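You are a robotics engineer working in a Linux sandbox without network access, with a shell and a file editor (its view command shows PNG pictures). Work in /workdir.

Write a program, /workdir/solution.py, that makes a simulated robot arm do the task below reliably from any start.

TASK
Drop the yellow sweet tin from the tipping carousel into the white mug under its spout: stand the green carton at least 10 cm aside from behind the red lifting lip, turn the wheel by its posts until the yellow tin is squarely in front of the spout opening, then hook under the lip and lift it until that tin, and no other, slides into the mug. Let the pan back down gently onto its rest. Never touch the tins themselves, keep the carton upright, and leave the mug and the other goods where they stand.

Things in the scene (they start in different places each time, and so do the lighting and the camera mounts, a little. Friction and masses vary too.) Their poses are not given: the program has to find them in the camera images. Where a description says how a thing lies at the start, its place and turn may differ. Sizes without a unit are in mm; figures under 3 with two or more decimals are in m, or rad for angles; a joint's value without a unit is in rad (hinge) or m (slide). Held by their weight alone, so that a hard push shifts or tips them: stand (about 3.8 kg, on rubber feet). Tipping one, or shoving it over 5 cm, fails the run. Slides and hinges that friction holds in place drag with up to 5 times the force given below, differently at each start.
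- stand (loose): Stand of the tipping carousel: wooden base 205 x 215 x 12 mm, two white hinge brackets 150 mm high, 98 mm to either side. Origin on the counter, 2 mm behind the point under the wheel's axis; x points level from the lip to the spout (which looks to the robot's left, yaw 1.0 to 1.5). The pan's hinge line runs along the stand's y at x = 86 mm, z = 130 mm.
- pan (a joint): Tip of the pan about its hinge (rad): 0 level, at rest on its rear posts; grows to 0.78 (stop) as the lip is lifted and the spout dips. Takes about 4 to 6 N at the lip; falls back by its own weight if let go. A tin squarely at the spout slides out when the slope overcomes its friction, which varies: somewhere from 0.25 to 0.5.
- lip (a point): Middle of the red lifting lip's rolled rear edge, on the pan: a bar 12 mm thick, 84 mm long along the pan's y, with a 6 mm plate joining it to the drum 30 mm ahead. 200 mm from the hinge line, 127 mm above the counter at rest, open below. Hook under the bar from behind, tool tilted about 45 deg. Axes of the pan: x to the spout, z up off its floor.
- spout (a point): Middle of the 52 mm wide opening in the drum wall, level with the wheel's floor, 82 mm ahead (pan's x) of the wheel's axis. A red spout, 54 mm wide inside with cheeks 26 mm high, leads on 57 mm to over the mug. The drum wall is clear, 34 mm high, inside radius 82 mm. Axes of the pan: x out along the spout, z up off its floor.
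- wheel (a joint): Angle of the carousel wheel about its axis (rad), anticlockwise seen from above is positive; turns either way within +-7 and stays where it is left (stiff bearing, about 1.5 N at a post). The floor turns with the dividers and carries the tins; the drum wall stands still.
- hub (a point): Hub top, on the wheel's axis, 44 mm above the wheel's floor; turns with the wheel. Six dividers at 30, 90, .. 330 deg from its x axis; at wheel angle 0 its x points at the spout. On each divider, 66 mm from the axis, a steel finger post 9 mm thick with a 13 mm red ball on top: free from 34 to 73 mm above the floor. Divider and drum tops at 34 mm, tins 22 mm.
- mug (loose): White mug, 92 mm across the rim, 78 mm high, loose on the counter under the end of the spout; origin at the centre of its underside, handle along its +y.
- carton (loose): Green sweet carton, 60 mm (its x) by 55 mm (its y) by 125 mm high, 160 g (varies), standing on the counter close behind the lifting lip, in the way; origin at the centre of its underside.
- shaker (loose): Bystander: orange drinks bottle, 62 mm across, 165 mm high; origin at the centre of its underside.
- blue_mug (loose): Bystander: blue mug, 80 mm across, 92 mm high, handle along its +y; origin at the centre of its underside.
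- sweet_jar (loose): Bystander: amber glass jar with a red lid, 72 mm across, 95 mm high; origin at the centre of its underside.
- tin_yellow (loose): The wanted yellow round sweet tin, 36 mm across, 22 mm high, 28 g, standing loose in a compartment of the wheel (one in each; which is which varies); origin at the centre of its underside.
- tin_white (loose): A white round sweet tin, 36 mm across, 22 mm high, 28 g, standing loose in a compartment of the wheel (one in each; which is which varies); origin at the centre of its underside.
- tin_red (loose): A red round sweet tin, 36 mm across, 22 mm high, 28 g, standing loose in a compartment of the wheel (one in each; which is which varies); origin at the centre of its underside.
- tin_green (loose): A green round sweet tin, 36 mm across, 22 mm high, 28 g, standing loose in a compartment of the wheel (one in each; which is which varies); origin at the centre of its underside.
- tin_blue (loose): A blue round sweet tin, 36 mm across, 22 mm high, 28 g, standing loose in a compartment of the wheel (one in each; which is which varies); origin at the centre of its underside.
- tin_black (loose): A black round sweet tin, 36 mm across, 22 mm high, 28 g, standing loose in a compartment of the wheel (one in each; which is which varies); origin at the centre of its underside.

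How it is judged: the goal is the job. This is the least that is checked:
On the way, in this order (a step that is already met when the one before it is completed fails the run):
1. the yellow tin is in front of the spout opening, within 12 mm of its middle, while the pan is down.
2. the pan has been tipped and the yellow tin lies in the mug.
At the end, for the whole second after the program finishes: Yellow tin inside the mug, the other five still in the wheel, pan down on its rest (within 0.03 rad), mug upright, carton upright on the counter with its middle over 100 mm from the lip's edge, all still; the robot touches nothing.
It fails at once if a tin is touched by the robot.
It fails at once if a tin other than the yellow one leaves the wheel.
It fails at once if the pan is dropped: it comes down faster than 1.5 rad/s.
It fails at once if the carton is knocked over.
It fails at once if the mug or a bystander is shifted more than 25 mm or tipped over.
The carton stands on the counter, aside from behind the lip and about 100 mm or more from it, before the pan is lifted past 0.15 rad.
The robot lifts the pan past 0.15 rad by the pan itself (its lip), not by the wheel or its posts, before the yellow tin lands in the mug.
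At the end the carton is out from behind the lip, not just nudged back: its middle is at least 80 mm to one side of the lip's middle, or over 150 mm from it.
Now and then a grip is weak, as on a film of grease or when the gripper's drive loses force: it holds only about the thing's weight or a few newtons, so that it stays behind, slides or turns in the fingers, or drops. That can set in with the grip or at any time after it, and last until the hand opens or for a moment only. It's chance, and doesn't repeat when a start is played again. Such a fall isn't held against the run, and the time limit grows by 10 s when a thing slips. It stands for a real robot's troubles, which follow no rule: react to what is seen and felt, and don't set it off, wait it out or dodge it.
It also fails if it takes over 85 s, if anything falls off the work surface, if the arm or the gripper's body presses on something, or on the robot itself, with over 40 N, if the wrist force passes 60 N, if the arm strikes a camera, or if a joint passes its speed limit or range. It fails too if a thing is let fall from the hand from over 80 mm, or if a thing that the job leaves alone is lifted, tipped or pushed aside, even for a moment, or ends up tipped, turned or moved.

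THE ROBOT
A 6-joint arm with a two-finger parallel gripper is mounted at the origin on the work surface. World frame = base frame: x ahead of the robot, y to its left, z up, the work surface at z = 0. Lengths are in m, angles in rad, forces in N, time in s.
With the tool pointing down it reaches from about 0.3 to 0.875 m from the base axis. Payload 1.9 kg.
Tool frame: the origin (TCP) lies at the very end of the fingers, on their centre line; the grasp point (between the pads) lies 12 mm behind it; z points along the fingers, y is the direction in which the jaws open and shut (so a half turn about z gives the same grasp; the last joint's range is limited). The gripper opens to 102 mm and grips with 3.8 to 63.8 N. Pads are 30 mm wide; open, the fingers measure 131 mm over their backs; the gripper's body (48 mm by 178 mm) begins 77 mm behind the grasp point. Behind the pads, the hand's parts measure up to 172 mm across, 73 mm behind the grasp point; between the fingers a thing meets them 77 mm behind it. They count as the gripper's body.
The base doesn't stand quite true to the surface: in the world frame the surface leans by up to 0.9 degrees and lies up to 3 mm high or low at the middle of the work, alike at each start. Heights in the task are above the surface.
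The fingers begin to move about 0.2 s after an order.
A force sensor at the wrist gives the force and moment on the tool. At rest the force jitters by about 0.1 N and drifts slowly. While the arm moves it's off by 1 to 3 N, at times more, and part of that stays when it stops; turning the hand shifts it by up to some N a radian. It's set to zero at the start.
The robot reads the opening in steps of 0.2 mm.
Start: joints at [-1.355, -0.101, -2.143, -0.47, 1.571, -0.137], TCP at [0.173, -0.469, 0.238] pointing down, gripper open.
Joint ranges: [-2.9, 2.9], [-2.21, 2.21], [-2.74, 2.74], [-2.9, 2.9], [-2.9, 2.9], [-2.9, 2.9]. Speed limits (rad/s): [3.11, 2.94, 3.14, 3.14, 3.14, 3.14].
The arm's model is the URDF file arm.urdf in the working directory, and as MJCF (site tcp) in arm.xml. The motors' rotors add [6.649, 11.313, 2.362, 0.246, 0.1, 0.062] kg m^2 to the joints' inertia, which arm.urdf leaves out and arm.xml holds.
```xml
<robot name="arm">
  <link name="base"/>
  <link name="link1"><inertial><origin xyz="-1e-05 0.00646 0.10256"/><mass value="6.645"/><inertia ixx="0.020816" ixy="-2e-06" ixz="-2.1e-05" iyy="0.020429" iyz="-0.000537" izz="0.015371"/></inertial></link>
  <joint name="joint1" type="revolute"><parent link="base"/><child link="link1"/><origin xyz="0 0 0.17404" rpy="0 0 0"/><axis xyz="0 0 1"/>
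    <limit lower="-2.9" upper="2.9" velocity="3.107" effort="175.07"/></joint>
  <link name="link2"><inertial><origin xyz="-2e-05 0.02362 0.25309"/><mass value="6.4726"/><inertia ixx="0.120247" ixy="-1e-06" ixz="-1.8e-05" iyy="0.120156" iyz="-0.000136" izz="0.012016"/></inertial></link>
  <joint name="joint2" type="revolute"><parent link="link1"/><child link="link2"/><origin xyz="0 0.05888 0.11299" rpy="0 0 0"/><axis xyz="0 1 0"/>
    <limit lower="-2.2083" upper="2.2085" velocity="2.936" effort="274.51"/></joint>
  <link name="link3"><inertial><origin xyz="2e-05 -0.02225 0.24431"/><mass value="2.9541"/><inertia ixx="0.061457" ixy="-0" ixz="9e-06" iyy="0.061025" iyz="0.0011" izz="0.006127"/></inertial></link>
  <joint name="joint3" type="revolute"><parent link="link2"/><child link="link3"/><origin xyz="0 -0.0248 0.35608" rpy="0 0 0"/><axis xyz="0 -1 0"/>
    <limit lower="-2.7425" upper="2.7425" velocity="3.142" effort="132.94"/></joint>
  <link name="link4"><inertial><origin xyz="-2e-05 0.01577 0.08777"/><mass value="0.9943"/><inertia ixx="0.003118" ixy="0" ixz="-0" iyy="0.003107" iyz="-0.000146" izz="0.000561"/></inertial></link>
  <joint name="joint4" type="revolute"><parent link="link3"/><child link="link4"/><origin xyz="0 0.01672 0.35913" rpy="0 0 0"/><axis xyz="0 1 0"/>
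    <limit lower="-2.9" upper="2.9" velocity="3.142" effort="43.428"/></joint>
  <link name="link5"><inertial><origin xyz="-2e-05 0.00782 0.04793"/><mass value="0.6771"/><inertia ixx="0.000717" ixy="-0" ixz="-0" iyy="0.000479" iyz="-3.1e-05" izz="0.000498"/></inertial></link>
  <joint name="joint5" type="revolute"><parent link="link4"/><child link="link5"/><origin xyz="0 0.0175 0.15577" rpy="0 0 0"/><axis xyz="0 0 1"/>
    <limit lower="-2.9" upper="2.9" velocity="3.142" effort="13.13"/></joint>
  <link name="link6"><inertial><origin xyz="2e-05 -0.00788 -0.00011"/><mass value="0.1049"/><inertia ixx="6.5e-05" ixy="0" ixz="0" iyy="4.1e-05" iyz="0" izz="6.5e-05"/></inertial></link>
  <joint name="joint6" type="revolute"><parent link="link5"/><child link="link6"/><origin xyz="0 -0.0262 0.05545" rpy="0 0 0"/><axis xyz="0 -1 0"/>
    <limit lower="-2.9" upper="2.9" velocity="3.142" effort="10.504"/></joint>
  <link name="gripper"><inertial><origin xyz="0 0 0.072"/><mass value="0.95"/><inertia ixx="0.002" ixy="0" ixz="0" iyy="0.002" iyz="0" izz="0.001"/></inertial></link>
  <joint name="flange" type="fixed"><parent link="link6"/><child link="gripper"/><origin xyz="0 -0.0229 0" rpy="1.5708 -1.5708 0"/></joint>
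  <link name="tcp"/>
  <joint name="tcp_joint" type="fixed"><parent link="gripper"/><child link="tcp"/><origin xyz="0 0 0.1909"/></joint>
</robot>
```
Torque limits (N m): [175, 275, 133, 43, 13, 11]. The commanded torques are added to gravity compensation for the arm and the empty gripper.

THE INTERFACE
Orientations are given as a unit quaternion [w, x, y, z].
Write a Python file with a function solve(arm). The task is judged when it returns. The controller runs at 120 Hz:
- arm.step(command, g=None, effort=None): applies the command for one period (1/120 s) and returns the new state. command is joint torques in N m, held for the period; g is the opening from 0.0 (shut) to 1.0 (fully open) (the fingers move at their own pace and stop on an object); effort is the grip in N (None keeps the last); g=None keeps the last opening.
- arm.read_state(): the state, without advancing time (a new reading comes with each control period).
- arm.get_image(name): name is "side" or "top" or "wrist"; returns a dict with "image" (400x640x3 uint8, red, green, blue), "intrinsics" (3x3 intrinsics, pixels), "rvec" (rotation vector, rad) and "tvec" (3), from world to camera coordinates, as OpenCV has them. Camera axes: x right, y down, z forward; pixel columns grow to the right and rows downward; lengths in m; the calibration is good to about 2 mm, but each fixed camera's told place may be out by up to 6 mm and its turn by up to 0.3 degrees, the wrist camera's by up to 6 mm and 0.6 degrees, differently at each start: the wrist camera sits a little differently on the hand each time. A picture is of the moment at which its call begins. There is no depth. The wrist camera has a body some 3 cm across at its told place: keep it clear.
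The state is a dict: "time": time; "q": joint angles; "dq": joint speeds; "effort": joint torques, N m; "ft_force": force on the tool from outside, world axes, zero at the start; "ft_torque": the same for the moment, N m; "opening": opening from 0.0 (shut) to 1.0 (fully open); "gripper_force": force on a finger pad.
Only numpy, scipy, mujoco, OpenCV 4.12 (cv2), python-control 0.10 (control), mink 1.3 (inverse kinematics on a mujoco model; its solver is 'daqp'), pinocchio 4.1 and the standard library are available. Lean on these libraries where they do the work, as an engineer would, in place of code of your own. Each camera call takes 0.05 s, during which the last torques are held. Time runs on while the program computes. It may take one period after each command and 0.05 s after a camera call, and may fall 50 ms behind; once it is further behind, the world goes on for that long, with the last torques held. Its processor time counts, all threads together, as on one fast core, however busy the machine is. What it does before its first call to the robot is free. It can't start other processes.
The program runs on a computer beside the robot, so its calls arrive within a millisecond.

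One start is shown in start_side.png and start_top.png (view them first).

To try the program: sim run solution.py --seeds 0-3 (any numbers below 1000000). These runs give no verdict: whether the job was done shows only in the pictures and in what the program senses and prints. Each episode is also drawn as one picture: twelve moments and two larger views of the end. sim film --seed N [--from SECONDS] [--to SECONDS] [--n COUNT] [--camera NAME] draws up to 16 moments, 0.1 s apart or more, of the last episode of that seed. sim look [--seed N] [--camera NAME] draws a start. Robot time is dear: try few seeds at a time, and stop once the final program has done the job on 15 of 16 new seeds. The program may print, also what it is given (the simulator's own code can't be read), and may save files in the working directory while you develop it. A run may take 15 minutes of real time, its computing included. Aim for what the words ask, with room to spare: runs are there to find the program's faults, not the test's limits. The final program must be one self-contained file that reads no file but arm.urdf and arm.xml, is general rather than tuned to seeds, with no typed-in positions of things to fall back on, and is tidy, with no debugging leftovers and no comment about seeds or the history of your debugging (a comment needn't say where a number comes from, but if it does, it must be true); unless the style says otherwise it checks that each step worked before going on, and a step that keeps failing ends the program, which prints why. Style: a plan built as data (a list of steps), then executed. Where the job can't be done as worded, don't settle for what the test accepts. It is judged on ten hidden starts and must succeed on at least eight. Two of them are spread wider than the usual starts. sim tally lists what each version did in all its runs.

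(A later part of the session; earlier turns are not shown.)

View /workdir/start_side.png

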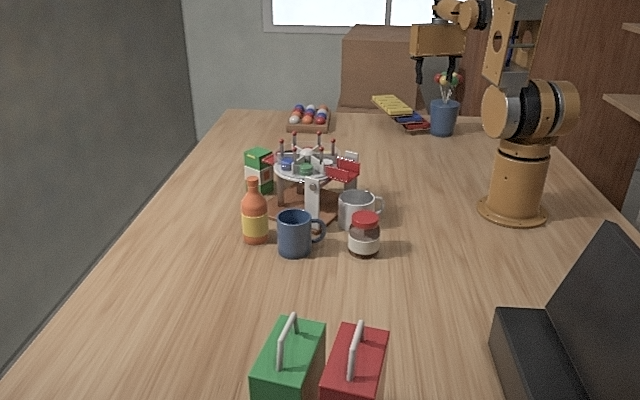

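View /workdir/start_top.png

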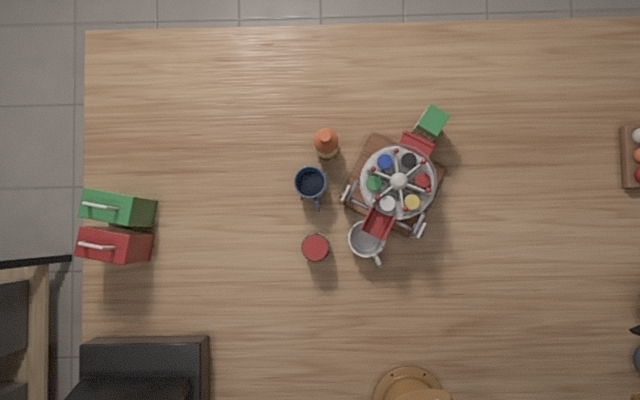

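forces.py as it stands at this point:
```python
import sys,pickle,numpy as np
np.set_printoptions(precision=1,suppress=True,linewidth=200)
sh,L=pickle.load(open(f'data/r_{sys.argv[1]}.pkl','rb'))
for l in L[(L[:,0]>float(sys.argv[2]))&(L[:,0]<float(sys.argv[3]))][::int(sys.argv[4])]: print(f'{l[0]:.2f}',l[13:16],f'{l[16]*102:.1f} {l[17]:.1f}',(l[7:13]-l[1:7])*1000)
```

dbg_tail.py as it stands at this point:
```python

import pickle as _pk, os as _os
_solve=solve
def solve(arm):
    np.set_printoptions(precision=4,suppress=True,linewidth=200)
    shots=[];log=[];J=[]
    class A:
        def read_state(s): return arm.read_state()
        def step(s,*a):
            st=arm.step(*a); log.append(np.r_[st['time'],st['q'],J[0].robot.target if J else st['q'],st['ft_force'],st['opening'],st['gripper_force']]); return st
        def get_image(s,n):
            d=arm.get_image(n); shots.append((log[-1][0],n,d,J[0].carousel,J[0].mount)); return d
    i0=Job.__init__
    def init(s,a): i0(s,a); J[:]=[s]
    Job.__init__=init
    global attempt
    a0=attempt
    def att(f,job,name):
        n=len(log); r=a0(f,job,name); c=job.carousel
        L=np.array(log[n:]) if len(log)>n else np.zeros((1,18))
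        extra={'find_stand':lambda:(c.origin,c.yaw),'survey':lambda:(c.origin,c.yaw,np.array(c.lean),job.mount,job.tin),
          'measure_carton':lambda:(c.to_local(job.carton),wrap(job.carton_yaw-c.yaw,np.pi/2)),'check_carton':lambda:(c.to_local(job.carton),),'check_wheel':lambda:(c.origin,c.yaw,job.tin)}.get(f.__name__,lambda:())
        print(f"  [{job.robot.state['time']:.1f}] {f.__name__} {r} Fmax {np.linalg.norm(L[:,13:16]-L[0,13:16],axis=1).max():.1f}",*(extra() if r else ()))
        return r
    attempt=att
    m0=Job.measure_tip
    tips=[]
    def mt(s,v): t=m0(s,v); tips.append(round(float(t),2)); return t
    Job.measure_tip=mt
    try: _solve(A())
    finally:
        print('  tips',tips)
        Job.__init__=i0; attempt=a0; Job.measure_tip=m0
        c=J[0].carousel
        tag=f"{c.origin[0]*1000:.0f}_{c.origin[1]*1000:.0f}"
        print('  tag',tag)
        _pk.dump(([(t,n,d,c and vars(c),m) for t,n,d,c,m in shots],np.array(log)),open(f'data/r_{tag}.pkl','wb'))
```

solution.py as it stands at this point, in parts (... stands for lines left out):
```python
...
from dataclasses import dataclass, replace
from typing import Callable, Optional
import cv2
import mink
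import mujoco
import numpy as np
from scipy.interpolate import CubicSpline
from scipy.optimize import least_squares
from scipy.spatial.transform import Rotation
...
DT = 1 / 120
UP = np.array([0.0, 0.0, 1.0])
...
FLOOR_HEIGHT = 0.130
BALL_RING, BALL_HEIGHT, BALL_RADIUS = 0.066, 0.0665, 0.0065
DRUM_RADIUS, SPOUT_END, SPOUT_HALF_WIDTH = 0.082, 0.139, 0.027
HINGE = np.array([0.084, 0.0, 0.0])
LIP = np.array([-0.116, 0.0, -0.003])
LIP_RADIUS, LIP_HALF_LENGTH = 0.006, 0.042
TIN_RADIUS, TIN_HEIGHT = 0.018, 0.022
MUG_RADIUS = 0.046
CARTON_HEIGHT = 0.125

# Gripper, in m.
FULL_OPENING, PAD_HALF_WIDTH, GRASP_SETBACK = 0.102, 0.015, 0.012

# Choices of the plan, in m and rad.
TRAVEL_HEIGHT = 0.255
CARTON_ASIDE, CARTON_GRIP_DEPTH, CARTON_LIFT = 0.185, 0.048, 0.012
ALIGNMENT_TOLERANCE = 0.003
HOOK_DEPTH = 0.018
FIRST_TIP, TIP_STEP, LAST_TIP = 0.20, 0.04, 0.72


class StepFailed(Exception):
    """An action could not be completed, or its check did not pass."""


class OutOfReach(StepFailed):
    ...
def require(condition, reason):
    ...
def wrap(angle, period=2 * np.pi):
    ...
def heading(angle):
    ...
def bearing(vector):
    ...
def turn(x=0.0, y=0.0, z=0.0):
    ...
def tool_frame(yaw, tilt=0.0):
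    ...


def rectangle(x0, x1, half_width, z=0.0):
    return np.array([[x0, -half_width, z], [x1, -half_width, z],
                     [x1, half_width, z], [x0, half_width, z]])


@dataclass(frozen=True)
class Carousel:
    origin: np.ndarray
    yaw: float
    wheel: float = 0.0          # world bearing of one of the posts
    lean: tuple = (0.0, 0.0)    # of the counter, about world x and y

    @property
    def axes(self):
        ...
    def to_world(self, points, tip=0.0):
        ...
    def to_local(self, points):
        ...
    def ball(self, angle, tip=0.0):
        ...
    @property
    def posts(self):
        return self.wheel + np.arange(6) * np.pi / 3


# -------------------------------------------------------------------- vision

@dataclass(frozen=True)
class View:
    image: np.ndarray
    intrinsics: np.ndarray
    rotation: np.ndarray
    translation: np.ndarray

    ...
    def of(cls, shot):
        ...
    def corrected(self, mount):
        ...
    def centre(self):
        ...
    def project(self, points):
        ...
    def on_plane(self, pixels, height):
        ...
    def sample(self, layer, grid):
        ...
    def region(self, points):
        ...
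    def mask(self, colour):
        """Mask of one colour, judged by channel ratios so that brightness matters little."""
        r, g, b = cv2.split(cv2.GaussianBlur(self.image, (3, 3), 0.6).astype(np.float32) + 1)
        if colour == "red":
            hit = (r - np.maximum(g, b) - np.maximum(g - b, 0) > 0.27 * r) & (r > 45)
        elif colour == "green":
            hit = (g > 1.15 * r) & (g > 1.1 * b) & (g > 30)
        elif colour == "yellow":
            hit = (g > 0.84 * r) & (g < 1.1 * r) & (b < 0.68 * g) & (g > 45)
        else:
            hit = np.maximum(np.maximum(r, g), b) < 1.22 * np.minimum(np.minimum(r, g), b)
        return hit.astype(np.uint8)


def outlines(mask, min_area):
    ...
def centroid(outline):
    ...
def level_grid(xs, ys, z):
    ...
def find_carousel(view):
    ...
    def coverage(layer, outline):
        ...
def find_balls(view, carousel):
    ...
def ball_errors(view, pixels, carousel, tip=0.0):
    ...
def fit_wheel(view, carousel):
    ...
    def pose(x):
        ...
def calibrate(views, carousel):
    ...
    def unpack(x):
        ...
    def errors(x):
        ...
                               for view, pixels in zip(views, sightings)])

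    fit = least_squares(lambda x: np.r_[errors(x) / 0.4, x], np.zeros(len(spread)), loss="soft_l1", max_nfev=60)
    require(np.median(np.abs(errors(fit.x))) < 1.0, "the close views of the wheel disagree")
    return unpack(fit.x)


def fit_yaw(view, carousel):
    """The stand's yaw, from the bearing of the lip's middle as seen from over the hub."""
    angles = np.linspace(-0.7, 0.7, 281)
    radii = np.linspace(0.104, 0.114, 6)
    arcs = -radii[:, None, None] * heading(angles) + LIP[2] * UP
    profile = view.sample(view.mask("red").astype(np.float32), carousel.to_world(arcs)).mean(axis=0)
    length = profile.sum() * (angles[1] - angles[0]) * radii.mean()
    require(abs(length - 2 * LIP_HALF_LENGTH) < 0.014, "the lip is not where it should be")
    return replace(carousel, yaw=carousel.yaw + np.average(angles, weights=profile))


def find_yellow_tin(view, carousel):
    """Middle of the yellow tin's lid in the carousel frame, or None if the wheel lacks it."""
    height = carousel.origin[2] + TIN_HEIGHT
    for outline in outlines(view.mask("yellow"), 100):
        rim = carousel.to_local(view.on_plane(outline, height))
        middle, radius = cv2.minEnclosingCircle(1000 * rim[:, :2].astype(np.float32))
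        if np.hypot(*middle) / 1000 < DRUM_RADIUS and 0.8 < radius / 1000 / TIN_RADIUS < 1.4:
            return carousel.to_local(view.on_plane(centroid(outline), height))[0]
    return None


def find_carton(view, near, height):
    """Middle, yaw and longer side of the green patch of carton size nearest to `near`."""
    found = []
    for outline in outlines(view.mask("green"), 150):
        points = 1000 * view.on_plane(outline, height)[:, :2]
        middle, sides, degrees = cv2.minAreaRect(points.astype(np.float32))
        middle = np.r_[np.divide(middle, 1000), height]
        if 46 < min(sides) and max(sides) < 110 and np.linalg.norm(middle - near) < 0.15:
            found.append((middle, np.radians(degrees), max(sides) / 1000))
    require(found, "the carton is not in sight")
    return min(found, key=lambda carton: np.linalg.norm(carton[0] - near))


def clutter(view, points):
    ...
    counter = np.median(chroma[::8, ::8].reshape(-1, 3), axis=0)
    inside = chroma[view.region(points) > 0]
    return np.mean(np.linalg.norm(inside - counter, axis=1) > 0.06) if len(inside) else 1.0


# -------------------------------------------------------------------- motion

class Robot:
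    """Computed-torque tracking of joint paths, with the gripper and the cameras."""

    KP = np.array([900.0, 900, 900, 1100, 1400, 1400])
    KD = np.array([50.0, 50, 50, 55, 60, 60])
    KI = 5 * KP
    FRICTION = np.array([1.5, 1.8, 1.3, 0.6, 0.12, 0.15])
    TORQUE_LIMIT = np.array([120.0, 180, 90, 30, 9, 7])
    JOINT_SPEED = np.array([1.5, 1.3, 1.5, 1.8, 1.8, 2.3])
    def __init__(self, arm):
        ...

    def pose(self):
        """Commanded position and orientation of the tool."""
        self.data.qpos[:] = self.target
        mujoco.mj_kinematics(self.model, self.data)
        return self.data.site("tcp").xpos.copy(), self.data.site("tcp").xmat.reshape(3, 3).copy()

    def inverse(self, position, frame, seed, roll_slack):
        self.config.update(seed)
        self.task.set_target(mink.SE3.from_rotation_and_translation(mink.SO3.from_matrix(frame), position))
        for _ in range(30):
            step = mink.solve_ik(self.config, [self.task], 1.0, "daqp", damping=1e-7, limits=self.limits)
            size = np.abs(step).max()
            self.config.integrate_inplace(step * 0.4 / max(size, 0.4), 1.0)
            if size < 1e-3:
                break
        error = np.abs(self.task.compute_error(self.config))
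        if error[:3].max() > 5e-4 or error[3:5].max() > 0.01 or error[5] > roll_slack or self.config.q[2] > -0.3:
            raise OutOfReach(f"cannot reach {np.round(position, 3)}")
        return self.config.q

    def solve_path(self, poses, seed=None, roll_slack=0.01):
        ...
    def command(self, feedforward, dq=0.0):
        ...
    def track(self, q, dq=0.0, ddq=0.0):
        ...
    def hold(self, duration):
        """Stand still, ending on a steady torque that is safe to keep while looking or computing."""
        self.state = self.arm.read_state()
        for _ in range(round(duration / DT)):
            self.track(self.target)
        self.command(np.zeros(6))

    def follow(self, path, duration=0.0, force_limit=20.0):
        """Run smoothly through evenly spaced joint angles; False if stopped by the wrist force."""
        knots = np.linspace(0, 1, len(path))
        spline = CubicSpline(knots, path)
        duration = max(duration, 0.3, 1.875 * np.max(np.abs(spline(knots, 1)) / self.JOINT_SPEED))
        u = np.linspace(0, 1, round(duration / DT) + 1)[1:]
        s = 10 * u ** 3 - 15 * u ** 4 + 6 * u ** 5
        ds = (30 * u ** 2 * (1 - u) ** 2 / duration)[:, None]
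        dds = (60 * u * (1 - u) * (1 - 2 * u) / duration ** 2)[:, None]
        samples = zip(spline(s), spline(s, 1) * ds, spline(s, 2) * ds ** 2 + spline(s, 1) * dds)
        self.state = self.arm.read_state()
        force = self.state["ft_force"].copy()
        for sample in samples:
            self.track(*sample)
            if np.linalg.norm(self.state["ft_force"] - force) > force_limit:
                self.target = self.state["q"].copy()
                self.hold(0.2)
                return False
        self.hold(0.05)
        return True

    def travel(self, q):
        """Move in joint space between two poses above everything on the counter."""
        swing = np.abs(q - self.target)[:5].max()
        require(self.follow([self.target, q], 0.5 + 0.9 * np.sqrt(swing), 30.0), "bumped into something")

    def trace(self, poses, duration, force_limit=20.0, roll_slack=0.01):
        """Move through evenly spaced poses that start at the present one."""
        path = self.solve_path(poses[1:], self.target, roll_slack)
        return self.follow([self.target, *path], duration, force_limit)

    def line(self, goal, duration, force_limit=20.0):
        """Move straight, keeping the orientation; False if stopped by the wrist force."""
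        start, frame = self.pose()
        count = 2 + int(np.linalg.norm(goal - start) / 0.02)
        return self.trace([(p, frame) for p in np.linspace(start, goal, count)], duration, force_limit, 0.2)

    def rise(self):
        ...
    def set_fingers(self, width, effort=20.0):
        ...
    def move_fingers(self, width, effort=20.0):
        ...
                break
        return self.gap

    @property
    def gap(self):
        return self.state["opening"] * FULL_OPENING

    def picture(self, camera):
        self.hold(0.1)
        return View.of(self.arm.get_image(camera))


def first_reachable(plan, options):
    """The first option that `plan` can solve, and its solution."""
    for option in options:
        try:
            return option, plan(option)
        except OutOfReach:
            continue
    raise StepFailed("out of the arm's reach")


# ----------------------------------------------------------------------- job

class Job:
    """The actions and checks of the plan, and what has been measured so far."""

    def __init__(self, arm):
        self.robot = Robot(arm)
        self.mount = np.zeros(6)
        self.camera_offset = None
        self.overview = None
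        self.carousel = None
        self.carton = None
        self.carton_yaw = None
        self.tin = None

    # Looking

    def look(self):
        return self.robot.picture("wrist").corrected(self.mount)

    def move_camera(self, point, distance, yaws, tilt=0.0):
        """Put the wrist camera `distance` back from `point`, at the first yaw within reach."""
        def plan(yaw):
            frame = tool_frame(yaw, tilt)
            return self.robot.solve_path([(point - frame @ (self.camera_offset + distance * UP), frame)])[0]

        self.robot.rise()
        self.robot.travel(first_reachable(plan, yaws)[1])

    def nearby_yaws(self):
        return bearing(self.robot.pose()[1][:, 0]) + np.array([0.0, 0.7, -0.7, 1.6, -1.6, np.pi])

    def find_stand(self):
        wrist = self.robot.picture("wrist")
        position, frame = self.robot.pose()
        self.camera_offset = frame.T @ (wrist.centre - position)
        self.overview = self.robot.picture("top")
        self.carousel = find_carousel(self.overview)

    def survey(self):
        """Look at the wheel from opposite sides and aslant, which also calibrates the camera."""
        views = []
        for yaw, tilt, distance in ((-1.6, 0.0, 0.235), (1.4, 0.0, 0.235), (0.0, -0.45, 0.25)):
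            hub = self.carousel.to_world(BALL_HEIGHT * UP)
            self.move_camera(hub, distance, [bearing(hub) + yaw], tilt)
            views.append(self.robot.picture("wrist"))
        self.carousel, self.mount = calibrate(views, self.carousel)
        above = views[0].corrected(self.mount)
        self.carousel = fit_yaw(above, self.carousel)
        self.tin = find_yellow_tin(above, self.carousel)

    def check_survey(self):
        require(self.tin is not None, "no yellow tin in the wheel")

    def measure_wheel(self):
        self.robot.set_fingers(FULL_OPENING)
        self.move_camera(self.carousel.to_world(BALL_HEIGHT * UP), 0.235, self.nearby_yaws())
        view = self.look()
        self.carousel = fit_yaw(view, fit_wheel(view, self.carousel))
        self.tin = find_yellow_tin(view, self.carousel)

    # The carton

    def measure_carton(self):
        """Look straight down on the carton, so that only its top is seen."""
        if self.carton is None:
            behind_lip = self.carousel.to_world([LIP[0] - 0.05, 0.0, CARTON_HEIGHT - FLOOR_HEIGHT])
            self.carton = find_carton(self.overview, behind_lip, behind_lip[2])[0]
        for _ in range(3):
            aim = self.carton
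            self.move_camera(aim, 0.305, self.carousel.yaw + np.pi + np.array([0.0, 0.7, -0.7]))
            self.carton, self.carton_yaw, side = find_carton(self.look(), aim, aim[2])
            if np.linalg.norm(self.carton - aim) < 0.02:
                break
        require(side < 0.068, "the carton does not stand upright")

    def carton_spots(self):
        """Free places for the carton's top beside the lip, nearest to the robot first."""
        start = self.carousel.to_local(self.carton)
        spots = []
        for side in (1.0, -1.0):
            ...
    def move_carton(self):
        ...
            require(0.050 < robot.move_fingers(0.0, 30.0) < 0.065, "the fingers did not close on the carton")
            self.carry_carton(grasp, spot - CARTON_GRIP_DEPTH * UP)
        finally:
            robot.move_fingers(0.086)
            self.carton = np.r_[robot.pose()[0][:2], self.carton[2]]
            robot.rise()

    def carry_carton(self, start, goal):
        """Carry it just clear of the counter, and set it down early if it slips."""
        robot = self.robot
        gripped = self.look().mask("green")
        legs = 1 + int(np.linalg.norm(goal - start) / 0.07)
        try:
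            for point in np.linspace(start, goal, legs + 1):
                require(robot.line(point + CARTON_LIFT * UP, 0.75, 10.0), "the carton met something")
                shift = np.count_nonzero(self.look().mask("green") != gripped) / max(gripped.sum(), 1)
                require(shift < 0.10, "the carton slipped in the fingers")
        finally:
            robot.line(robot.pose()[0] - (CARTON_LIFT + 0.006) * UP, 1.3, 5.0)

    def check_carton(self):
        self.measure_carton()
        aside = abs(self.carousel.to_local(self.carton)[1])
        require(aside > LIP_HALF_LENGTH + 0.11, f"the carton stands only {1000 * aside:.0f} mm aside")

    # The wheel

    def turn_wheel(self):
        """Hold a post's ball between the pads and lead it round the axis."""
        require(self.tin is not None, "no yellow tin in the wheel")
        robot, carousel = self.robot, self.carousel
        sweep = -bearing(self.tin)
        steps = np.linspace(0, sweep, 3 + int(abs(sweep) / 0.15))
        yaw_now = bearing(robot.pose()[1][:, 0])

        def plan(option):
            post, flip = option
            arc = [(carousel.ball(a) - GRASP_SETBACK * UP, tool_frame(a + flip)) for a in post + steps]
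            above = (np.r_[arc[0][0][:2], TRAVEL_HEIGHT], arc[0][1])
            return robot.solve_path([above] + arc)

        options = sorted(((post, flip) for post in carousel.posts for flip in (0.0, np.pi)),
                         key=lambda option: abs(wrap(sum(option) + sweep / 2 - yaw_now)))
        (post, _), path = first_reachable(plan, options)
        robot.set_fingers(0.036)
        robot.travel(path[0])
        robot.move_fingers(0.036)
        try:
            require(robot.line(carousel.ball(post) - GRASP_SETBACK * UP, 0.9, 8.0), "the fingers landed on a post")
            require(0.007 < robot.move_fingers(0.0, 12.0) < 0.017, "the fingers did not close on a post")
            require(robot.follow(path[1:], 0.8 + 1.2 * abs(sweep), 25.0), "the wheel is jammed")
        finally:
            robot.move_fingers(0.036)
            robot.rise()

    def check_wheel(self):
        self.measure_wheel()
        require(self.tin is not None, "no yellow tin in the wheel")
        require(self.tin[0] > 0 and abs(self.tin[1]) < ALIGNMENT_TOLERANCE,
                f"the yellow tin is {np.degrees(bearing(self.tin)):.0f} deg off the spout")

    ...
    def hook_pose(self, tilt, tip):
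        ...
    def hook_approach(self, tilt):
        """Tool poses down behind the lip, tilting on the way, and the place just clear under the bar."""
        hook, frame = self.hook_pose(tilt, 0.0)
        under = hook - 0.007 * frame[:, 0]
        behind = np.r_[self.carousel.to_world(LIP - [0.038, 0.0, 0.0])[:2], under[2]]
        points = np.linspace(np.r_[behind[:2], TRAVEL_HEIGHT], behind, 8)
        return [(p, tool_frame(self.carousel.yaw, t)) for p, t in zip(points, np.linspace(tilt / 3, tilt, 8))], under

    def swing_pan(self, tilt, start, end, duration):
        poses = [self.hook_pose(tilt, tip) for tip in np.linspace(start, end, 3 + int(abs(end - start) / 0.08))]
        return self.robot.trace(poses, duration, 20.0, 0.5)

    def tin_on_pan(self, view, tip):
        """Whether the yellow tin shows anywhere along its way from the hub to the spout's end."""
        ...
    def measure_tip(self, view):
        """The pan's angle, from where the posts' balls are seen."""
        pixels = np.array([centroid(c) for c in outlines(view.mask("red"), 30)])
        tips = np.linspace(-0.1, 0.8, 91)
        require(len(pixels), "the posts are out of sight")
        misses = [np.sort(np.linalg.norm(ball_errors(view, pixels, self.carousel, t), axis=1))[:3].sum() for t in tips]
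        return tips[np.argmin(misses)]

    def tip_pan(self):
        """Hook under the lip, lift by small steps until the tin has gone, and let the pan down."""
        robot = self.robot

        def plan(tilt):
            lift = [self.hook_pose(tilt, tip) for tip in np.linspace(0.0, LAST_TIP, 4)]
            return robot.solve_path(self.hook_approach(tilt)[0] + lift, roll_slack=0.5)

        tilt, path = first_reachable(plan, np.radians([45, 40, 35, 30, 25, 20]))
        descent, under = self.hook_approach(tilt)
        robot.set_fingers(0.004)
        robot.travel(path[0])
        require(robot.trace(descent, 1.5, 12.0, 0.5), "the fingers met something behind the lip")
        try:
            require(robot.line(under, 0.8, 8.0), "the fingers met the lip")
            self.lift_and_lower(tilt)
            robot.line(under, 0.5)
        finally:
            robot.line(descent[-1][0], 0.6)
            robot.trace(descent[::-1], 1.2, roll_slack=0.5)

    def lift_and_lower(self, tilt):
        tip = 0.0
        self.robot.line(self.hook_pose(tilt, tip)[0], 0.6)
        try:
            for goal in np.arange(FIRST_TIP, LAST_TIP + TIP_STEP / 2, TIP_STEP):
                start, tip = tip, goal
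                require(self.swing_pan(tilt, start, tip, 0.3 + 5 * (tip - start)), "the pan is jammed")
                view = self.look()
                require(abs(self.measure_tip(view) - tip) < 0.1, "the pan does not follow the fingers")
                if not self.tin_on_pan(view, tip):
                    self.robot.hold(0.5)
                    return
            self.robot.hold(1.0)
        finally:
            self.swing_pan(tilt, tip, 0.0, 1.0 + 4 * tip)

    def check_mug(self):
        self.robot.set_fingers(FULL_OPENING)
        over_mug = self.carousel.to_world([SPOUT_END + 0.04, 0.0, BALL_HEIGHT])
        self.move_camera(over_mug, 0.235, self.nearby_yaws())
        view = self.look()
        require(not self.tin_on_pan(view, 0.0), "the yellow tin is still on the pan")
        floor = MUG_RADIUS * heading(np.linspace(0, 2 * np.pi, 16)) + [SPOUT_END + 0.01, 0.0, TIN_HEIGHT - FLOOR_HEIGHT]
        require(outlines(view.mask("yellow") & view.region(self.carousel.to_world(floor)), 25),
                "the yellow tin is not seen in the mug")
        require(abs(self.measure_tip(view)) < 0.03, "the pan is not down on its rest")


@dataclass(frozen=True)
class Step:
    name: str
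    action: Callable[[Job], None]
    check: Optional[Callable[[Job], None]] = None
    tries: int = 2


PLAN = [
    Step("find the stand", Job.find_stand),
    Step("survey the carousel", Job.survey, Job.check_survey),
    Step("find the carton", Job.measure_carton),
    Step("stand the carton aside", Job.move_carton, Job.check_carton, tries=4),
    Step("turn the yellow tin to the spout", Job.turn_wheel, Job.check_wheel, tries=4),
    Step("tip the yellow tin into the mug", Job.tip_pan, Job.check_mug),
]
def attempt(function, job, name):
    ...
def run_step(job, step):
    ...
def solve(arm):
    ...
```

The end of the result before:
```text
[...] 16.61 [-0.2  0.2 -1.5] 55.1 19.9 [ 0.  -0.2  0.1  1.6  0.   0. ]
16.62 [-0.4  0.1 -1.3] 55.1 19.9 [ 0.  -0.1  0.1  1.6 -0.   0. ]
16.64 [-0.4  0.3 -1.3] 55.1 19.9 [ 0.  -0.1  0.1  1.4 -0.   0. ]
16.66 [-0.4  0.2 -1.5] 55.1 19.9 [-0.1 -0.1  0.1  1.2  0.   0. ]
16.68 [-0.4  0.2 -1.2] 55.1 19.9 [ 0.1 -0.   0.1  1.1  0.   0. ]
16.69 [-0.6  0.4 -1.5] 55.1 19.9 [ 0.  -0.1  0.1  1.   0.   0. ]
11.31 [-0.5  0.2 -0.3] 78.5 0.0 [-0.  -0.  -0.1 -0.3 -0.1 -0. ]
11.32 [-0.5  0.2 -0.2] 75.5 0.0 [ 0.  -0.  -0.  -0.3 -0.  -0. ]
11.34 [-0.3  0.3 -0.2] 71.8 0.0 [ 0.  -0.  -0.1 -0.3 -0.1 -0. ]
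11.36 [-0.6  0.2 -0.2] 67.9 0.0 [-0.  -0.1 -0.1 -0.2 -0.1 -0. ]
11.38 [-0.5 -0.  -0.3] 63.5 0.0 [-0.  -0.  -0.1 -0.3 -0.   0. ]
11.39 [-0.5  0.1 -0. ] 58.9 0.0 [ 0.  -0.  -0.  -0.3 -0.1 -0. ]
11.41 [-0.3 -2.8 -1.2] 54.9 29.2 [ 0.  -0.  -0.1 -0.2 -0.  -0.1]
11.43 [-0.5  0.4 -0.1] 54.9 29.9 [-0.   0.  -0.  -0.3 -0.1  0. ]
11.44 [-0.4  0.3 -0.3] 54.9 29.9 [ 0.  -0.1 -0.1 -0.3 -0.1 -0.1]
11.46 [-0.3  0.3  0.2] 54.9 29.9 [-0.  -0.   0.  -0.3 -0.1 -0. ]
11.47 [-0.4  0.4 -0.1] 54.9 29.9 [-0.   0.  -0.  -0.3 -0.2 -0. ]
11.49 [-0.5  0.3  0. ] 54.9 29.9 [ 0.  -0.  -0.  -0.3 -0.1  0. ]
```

```bash
cd /workdir; python3 forces.py 551_-7 16.25 16.45 1
```

View /workdir/pics/part_0_0.png

View /workdir/pics/part_1_0.png

```text
16.26 [-0.4  0.1 -1.3] 54.9 29.9 [ 0.1 -0.5  0.1  0.7  0.1 -0.2]
16.27 [-0.3 -0.2 -1.2] 54.9 29.9 [ 0.  -0.5  0.1  0.6  0.1 -0.2]
16.27 [-0.3 -0.  -1.2] 54.9 29.9 [ 0.  -0.5  0.1  0.7  0.1 -0.3]
16.28 [-0.6  0.1 -1.4] 54.9 29.9 [ 0.  -0.5  0.1  0.7  0.1 -0.3]
16.29 [-0.4 -0.1 -1.4] 54.9 29.9 [ 0.  -0.5  0.1  0.7  0.1 -0.2]
16.30 [-0.3 -0.1 -1.5] 54.9 29.9 [-0.  -0.5  0.1  0.7  0.  -0.2]
16.31 [-0.5 -0.3 -1.2] 54.9 29.9 [ 0.  -0.4  0.1  0.7  0.1 -0.2]
16.32 [-0.5  0.2 -1.2] 54.9 29.9 [ 0.  -0.5  0.1  0.7  0.1 -0.2]
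16.32 [-0.5  0.1 -1.1] 54.9 29.9 [-0.  -0.5  0.1  0.7  0.1 -0.2]
16.33 [-0.5  0.1 -1.3] 54.9 29.9 [ 0.  -0.5  0.1  0.7  0.1 -0.3]
16.34 [-0.4 -0.1 -1.4] 54.9 29.9 [ 0.  -0.5  0.2  0.6  0.1 -0.2]
16.35 [-0.6 -0.  -1.3] 54.9 29.9 [ 0.1 -0.5  0.1  0.6  0.  -0.2]
16.36 [-0.4 -0.  -1.3] 54.9 29.9 [ 0.  -0.5  0.2  0.6  0.1 -0.3]
16.37 [-0.5 -0.2 -1.3] 54.9 29.9 [ 0.1 -0.5  0.1  0.6  0.1 -0.2]
16.38 [-0.7 -0.2 -1.4] 54.9 29.9 [ 0.1 -0.5  0.1  0.5  0.1 -0.3]
16.38 [-9.1  5.2 21.1] 54.9 29.9 [ 0.  -0.5  0.1  0.9  0.2 -0.3]
16.39 [-0.4  0.2  2.7] 54.9 29.9 [ 0.  -0.3 -0.2  0.7 -0.1 -0. ]
16.40 [-2.4  1.1 10. ] 54.9 29.9 [ 0.1 -0.5 -0.1  1.3 -0.  -0. ]
16.41 [-1.3  0.3  3.3] 54.9 29.9 [ 0.  -0.5 -0.1  1.7  0.   0. ]
16.42 [-1.4  0.3  1.7] 54.9 29.9 [ 0.  -0.6 -0.   1.6  0.   0.1]
16.43 [-0.8  0.2  0.6] 54.9 29.9 [ 0.  -0.6 -0.   1.7 -0.   0. ]
16.43 [-0.7 -0.1  0.2] 54.9 29.9 [ 0.  -0.5 -0.   1.7 -0.   0. ]
16.44 [-0.9  0.1 -0.7] 54.9 29.9 [-0.  -0.5 -0.   1.6  0.   0. ]
```

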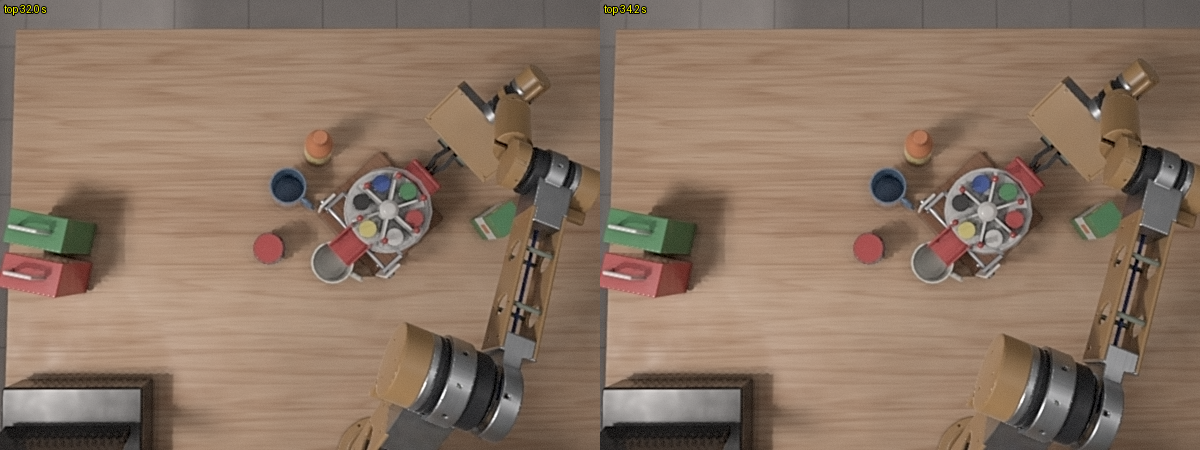

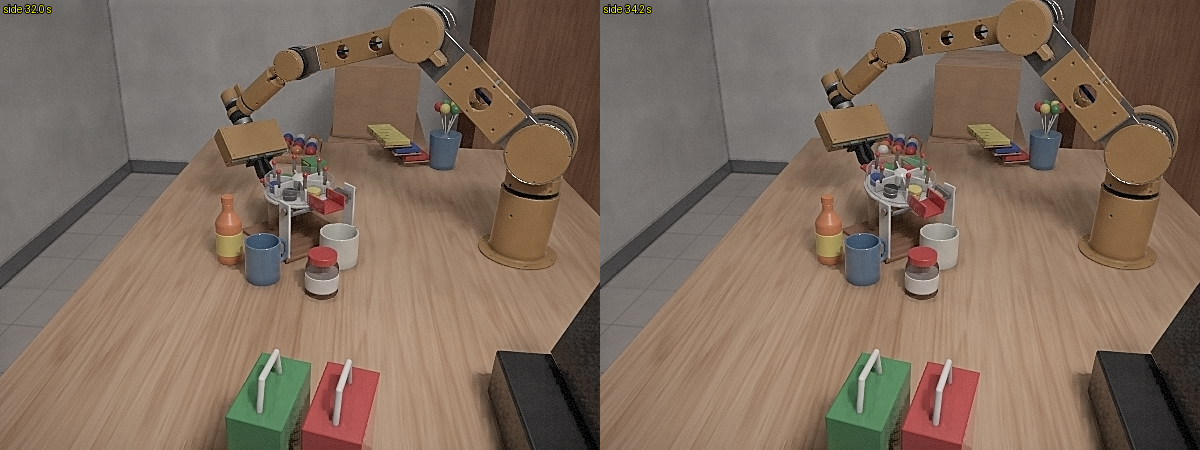

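```bash
cd /workdir; python3 - <<'E'
s=open('solution.py').read()
def rep(a,b):
    global s
    assert s.count(a)==1,(a,s.count(a))
    s=s.replace(a,b)
def between(a,b,new):
    global s
    i=s.index(a); j=s.index(b,i); s=s[:i]+new+s[j:]
rep("(g > 1.15 * r) & (g > 1.1 * b) & (g > 30)","(g > 1.22 * r) & (g > 1.15 * b) & (g > 40)")
between("def fit_yaw","def find_yellow_tin",'''def fit_yaw(view, carousel):
    """The stand's yaw, from the middle between the two ends of the lip."""
    red = view.mask("red").astype(np.float32)
    spacing = 0.0005
    across = np.arange(-0.07, 0.07, spacing)
    grid = level_grid(LIP[0] + np.linspace(-0.003, 0.003, 5), across, LIP[2])
    for _ in range(2):
        profile = view.sample(red, carousel.to_world(grid)).max(axis=1)
        require(abs(profile.sum() * spacing - 2 * LIP_HALF_LENGTH) < 0.008, "the lip is not clearly seen")
        carousel = replace(carousel, yaw=carousel.yaw + np.average(across, weights=profile) / LIP[0])
    return carousel


''')
rep('''def find_carton(''','''def measure_tip(view, carousel):
    """The pan's angle, from the three balls that best fit the model."""
    pixels = np.array([centroid(outline) for outline in outlines(view.mask("red"), 30)])
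    require(len(pixels) >= 3, "too few posts in sight")
    tips = np.arange(-0.05, 0.8, 0.01)
    misses = [np.linalg.norm(ball_errors(view, pixels, carousel, tip), axis=1) for tip in tips]
    return tips[np.sort(misses, axis=1)[:, :3].sum(axis=1).argmin()]


def shows_yellow(view, points):
    return bool(outlines(view.mask("yellow") & view.region(points), 8))


def tin_on_pan(view, carousel, tip):
    """Whether the yellow tin shows anywhere on its way from the hub to the spout's end."""
    way = np.vstack([rectangle(0.03, SPOUT_END - TIN_RADIUS, SPOUT_HALF_WIDTH, z) for z in (0.0, TIN_HEIGHT)])
    return shows_yellow(view, carousel.to_world(way, tip))


def find_carton(''')
rep('''class Robot:''','''@dataclass(frozen=True)
class Yielding:
    """Give way to the wrist force along some of the tool's axes."""
    axes: tuple
    unloaded: np.ndarray        # the force reading before contact

    def speed(self, force, frame):
        push = frame.T @ (force - self.unloaded) * self.axes
        return frame @ (6e-4 * (push - np.clip(push, -1.5, 1.5)))


class Robot:''')
between("    def follow(","    def travel",'''    def follow(self, path, duration=0.0, force_limit=20.0, yielding=None):
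        """Run smoothly through evenly spaced joint angles; False if stopped by the wrist force."""
        knots = np.linspace(0, 1, len(path))
        spline = CubicSpline(knots, path)
        duration = max(duration, 0.3, 1.875 * np.max(np.abs(spline(knots, 1)) / self.JOINT_SPEED))
        u = np.linspace(0, 1, round(duration / DT) + 1)[1:]
        s = 10 * u ** 3 - 15 * u ** 4 + 6 * u ** 5
        ds = (30 * u ** 2 * (1 - u) ** 2 / duration)[:, None]
        dds = (60 * u * (1 - u) * (1 - 2 * u) / duration ** 2)[:, None]
        self.state = self.arm.read_state()
        force, given = self.force, np.zeros(3)
        for q, dq, ddq in zip(spline(s), spline(s, 1) * ds, spline(s, 2) * ds ** 2 + spline(s, 1) * dds):
            if yielding:
                given = np.clip(given + DT * yielding.speed(self.force, self.pose()[1]), -0.005, 0.005)
                q = q + np.linalg.solve(self.jacobian(), np.r_[given, 0.0, 0.0, 0.0])
            self.track(q, dq, ddq)
            if np.linalg.norm(self.force - force) > force_limit:
                self.target = self.state["q"].copy()
                self.hold(0.2)
                return False
        self.hold(0.05)
        return True

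''')
rep('''    def inverse(''','''    def jacobian(self):
        self.data.qpos[:] = self.target
        mujoco.mj_forward(self.model, self.data)
        jacobian = np.zeros((6, 6))
        mujoco.mj_jacSite(self.model, self.data, jacobian[:3], jacobian[3:], self.model.site("tcp").id)
        return jacobian

    def inverse(''')
rep("force_limit=20.0, roll_slack=0.01):\n        \"\"\"Move through","force_limit=20.0, yielding=None):\n        \"\"\"Move through")
rep('''poses[1:], self.target, roll_slack)
        return self.follow([self.target, *path], duration, force_limit)''','''poses[1:], self.target, ROLL_SLACK)
        return self.follow([self.target, *path], duration, force_limit, yielding)''')
rep("duration, force_limit, 0.2)","duration, force_limit)")
rep("HOOK_DEPTH = 0.018\n","HOOK_DEPTH, ROLL_SLACK = 0.019, 0.5\n")
rep('''    def picture(self, camera):
        self.hold(0.1)''','''    @property
    def force(self):
        return self.state["ft_force"].copy()

    def picture(self, camera):
        self.hold(0.1 if camera == "wrist" else 0.03)''')
between("    def nearby_yaws","    def find_stand",'''    def crosswise(self, side):
        """Tool yaws at which the lip and the spout lie to the left and right in the wrist picture."""
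        return self.carousel.yaw + side * np.pi / 2 + np.array([0.0, 0.5, -0.5, np.pi])

''')
between("    def survey","    # The carton",'''    def survey(self):
        """Look at the wheel from opposite sides and aslant, which also calibrates the camera."""
        hub = self.carousel.to_world(BALL_HEIGHT * UP)
        views = []
        for yaws, tilt, distance in ((self.crosswise(1), 0.0, VIEW_DISTANCE),
                                     (self.crosswise(-1), 0.0, VIEW_DISTANCE),
                                     ([bearing(hub)], -0.45, VIEW_DISTANCE + 0.02)):
            self.move_camera(hub, distance, yaws, tilt)
            views.append(self.robot.picture("wrist"))
        self.carousel, self.mount = calibrate(views, self.carousel)
        self.read_wheel(view.corrected(self.mount) for view in views[:2])

    def read_wheel(self, views):
        """Measure the wheel, the stand's yaw and the yellow tin in the first view that shows them all."""
        self.tin = None
        for view in views:
            try:
                self.carousel = fit_yaw(view, fit_wheel(view, self.carousel))
                self.tin = find_yellow_tin(view, self.carousel)
                return
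            except StepFailed as failure:
                reason = failure
        raise reason

    def views_of_wheel(self):
        """Wrist pictures from over the hub and then from beside it, where glare falls differently."""
        self.robot.set_fingers(FULL_OPENING)
        for shift in (0.0, 0.04, -0.04):
            self.move_camera(self.carousel.to_world([shift, 0.0, BALL_HEIGHT]), VIEW_DISTANCE, self.crosswise(-1))
            yield self.look()

    def check_survey(self):
        require(self.mount.any(), "the wrist camera is not calibrated")
        if self.tin is None:
            self.read_wheel(self.views_of_wheel())

''')
rep("TRAVEL_HEIGHT = 0.255","TRAVEL_HEIGHT, VIEW_DISTANCE = 0.255, 0.235")
rep('''in the carousel frame, or None if the wheel lacks it."""''','''in the carousel frame."""''')
rep('''height))[0]
    return None''','''height))[0]
    raise StepFailed("the yellow tin is not seen in the wheel")''')
between("    def carry_carton","    def check_carton",'''    def carry_carton(self, start, goal):
        """Carry it just clear of the counter, and set it down early if its top moves in the picture."""
        robot, view = self.robot, self.look()
        top = rectangle(-0.03, 0.03, 0.03, -CARTON_GRIP_DEPTH) @ robot.pose()[1].T + start
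        gripped = view.mask("green") & view.region(top)
        require(gripped.any(), "the carton is not between the fingers")
        legs = 1 + int(np.linalg.norm(goal - start) / 0.07)
        try:
            for point in np.linspace(start, goal, legs + 1):
                require(robot.line(point + CARTON_LIFT * UP, 0.75, 10.0), "the carton met something")
                in_place = (self.look().mask("green") & gripped).sum() / gripped.sum()
                require(in_place > 0.93, "the carton slipped in the fingers")
        finally:
            robot.line(robot.pose()[0] - (CARTON_LIFT + 0.006) * UP, 2.2, 4.0)

''')
rep('''        require(self.tin is not None, "no yellow tin in the wheel")
        robot, carousel''','''        require(self.tin is not None, "the yellow tin's place is not known")
        robot, carousel''')
rep('''            require(0.007 <''','''            yielding = Yielding((1, 0, 1), robot.force)
            require(0.007 <''')
rep("abs(sweep), 25.0)","abs(sweep), 25.0, yielding)")
rep('''        self.measure_wheel()
        require(self.tin is not None, "no yellow tin in the wheel")
''','''        self.read_wheel(self.views_of_wheel())
''')
between("    def swing_pan","    def tip_pan",'''    def swing_pan(self, start, end, duration, yielding):
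        """Move the fingers along the lip's arc about the hinge."""
        position, frame = self.robot.pose()
        arc = [self.carousel.to_world(LIP, tip) for tip in np.linspace(start, end, 3 + int(abs(end - start) / 0.08))]
        return self.robot.trace([(position + point - arc[0], frame) for point in arc], duration, 20.0, yielding)

''')
rep("lift, roll_slack=0.5)","lift, roll_slack=ROLL_SLACK)")
rep("descent, 1.5, 12.0, 0.5)","descent, 1.5, 12.0)")
rep("1.2, roll_slack=0.5)","1.2)")
between("    def lift_and_lower","@dataclass(frozen=True)\nclass Step:",'''    def lift_and_lower(self, tilt):
        """The hub hides the tin from the wrist camera here, so the fixed cameras watch it.

        If they cannot see it, or an earlier lift has fallen short, the pan goes all the way up.
        """
        robot = self.robot

        def tin_seen(tip):
            return any(tin_on_pan(robot.picture(camera), self.carousel, tip) for camera in ("top", "side"))

        watching = not self.lifted_before and tin_seen(0.0)
        self.lifted_before = True
        yielding = Yielding((0, 0, 1), robot.force)
        robot.line(self.hook_pose(tilt, 0.0)[0], 0.6)
        tip = 0.0
        try:
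            for goal in np.arange(FIRST_TIP, LAST_TIP + TIP_STEP / 2, TIP_STEP):
                start, tip = tip, goal
                require(self.swing_pan(start, tip, 0.3 + 5 * (tip - start), yielding), "the pan is jammed")
                if start == 0.0:
                    require(abs(measure_tip(self.look(), self.carousel) - tip) < 0.1, "the pan has not followed")
                if watching and not tin_seen(tip):
                    break
            robot.hold(0.6)
        finally:
            self.swing_pan(tip, 0.0, 1.0 + 4 * tip, yielding)

    def check_mug(self):
        view = next(self.views_of_wheel())
        require(not tin_on_pan(view, self.carousel, 0.0), "the yellow tin is still on the pan")
        require(measure_tip(view, self.carousel) < 0.035, "the pan is not down on its rest")
        mug = MUG_RADIUS * heading(np.linspace(0, 2 * np.pi, 16)) + [SPOUT_END + 0.02, 0.0, TIN_HEIGHT - FLOOR_HEIGHT]
        over_mug = self.carousel.to_world([SPOUT_END + 0.03, 0.0, BALL_HEIGHT])
        self.move_camera(over_mug, VIEW_DISTANCE, self.crosswise(-1))
        require(shows_yellow(self.look(), self.carousel.to_world(mug)), "the yellow tin is not seen in the mug")


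''')
rep("        self.tin = None\n\n    # Looking","        self.tin = None\n        self.lifted_before = False\n\n    # Looking")
open('solution.py','w').write(s)
d=open('dbg_tail.py').read()
d=d.replace("global attempt","global attempt, measure_tip, tin_on_pan").replace("m0=Job.measure_tip","m0=measure_tip; t0=tin_on_pan").replace("Job.measure_tip=mt","""measure_tip=mt
    def tp(v,c,t): r=t0(v,c,t); tips.append(f'{t:.2f}{"+" if r else "-"}'); return r
    tin_on_pan=tp""").replace("Job.measure_tip=m0","measure_tip=m0; tin_on_pan=t0").replace("print('  tips',tips)","print('  tips',*tips)")
open('dbg_tail.py','w').write(d)
E
cat solution.py dbg_tail.py > dbg.py; sim run dbg.py --seeds 0-1
```

```text
seed 0: ran (49.89 s)
  peaks (forces smoothed over 0.04 s; joint_speed as a share of its limit): {'wrist_N': 10.55, 'joint_speed': 0.73}
  printed:
      [0.2] find_stand True Fmax 0.4 [ 0.555 -0.005  0.13 ] 2.356194490192345
      [7.5] survey True Fmax 4.1 [ 0.5508 -0.0071  0.1305] 2.305754145443184 [0.0054 0.0067] [-0.0003 -0.0028 -0.0018  0.0023  0.0035 -0.0006] [ 0.0272 -0.0482  0.0218]
      [7.5] check_survey True Fmax 0.0
      [9.0] measure_carton True Fmax 1.8 [-0.1679  0.0051 -0.005 ] -0.15161921321441296
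      [19.4] move_carton True Fmax 9.5
      [20.4] check_carton True Fmax 1.2 [-0.1772  0.1846 -0.0051]
      [27.2] turn_wheel True Fmax 7.7
      [28.2] check_wheel True Fmax 2.6 [ 0.5508 -0.0071  0.1305] 2.307488703073568 [0.0557 0.0001 0.0215]
      [45.4] tip_pan True Fmax 13.8
      [48.2] check_mug True Fmax 3.6
    Done after 48.2 s: the yellow tin is in the mug.
      tips 0.00+ 0.19 0.20+ 0.24+ 0.28+ 0.32+ 0.36- 0.36+ 0.40- 0.40+ 0.44- 0.44+ 0.48- 0.48- 0.00- 0.0
      tag 551_-7
seed 1: ran (69.55 s)
  peaks (forces smoothed over 0.04 s; joint_speed as a share of its limit): {'wrist_N': 11.29, 'joint_speed': 0.73}
  printed:
      [0.2] find_stand True Fmax 0.3 [0.505 0.17  0.13 ] 2.7488935718910685
      [7.6] survey True Fmax 2.9 [0.5061 0.164  0.1317] 2.775715481383121 [0.0053 0.0041] [-0.0042 -0.0002  0.0008 -0.0037  0.0017 -0.0004] [-0.0285  0.0487  0.0223]
      [7.6] check_survey True Fmax 0.0
      [9.1] measure_carton True Fmax 1.5 [-0.1697 -0.0114 -0.005 ] 0.11422030026103513
      [19.3] move_carton True Fmax 8.7
      [20.3] check_carton True Fmax 1.3 [-0.1767  0.1853 -0.0043]
      [28.3] turn_wheel True Fmax 6.0
      [30.3] check_wheel True Fmax 2.7 [0.5062 0.164  0.1317] 2.772783297624888 [ 0.0558 -0.0001  0.0217]
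      [43.3] tip_pan True Fmax 11.3
    tip the yellow tin into the mug: the yellow tin is still on the pan
      [44.8] check_mug False Fmax 1.9
      [65.1] tip_pan True Fmax 11.3
      [67.9] check_mug True Fmax 2.8
    Done after 67.9 s: the yellow tin is in the mug.
      tips 0.00+ 0.2 0.20- 0.20+ 0.24- 0.24+ 0.28- 0.28- 0.00+ 0.2 0.00- 0.0
      tag 506_164
seed 0 drawn, picture: /workdir/pics/film_5_0.png
seed 1 drawn, picture: /workdir/pics/film_5_1.png
2 run
```

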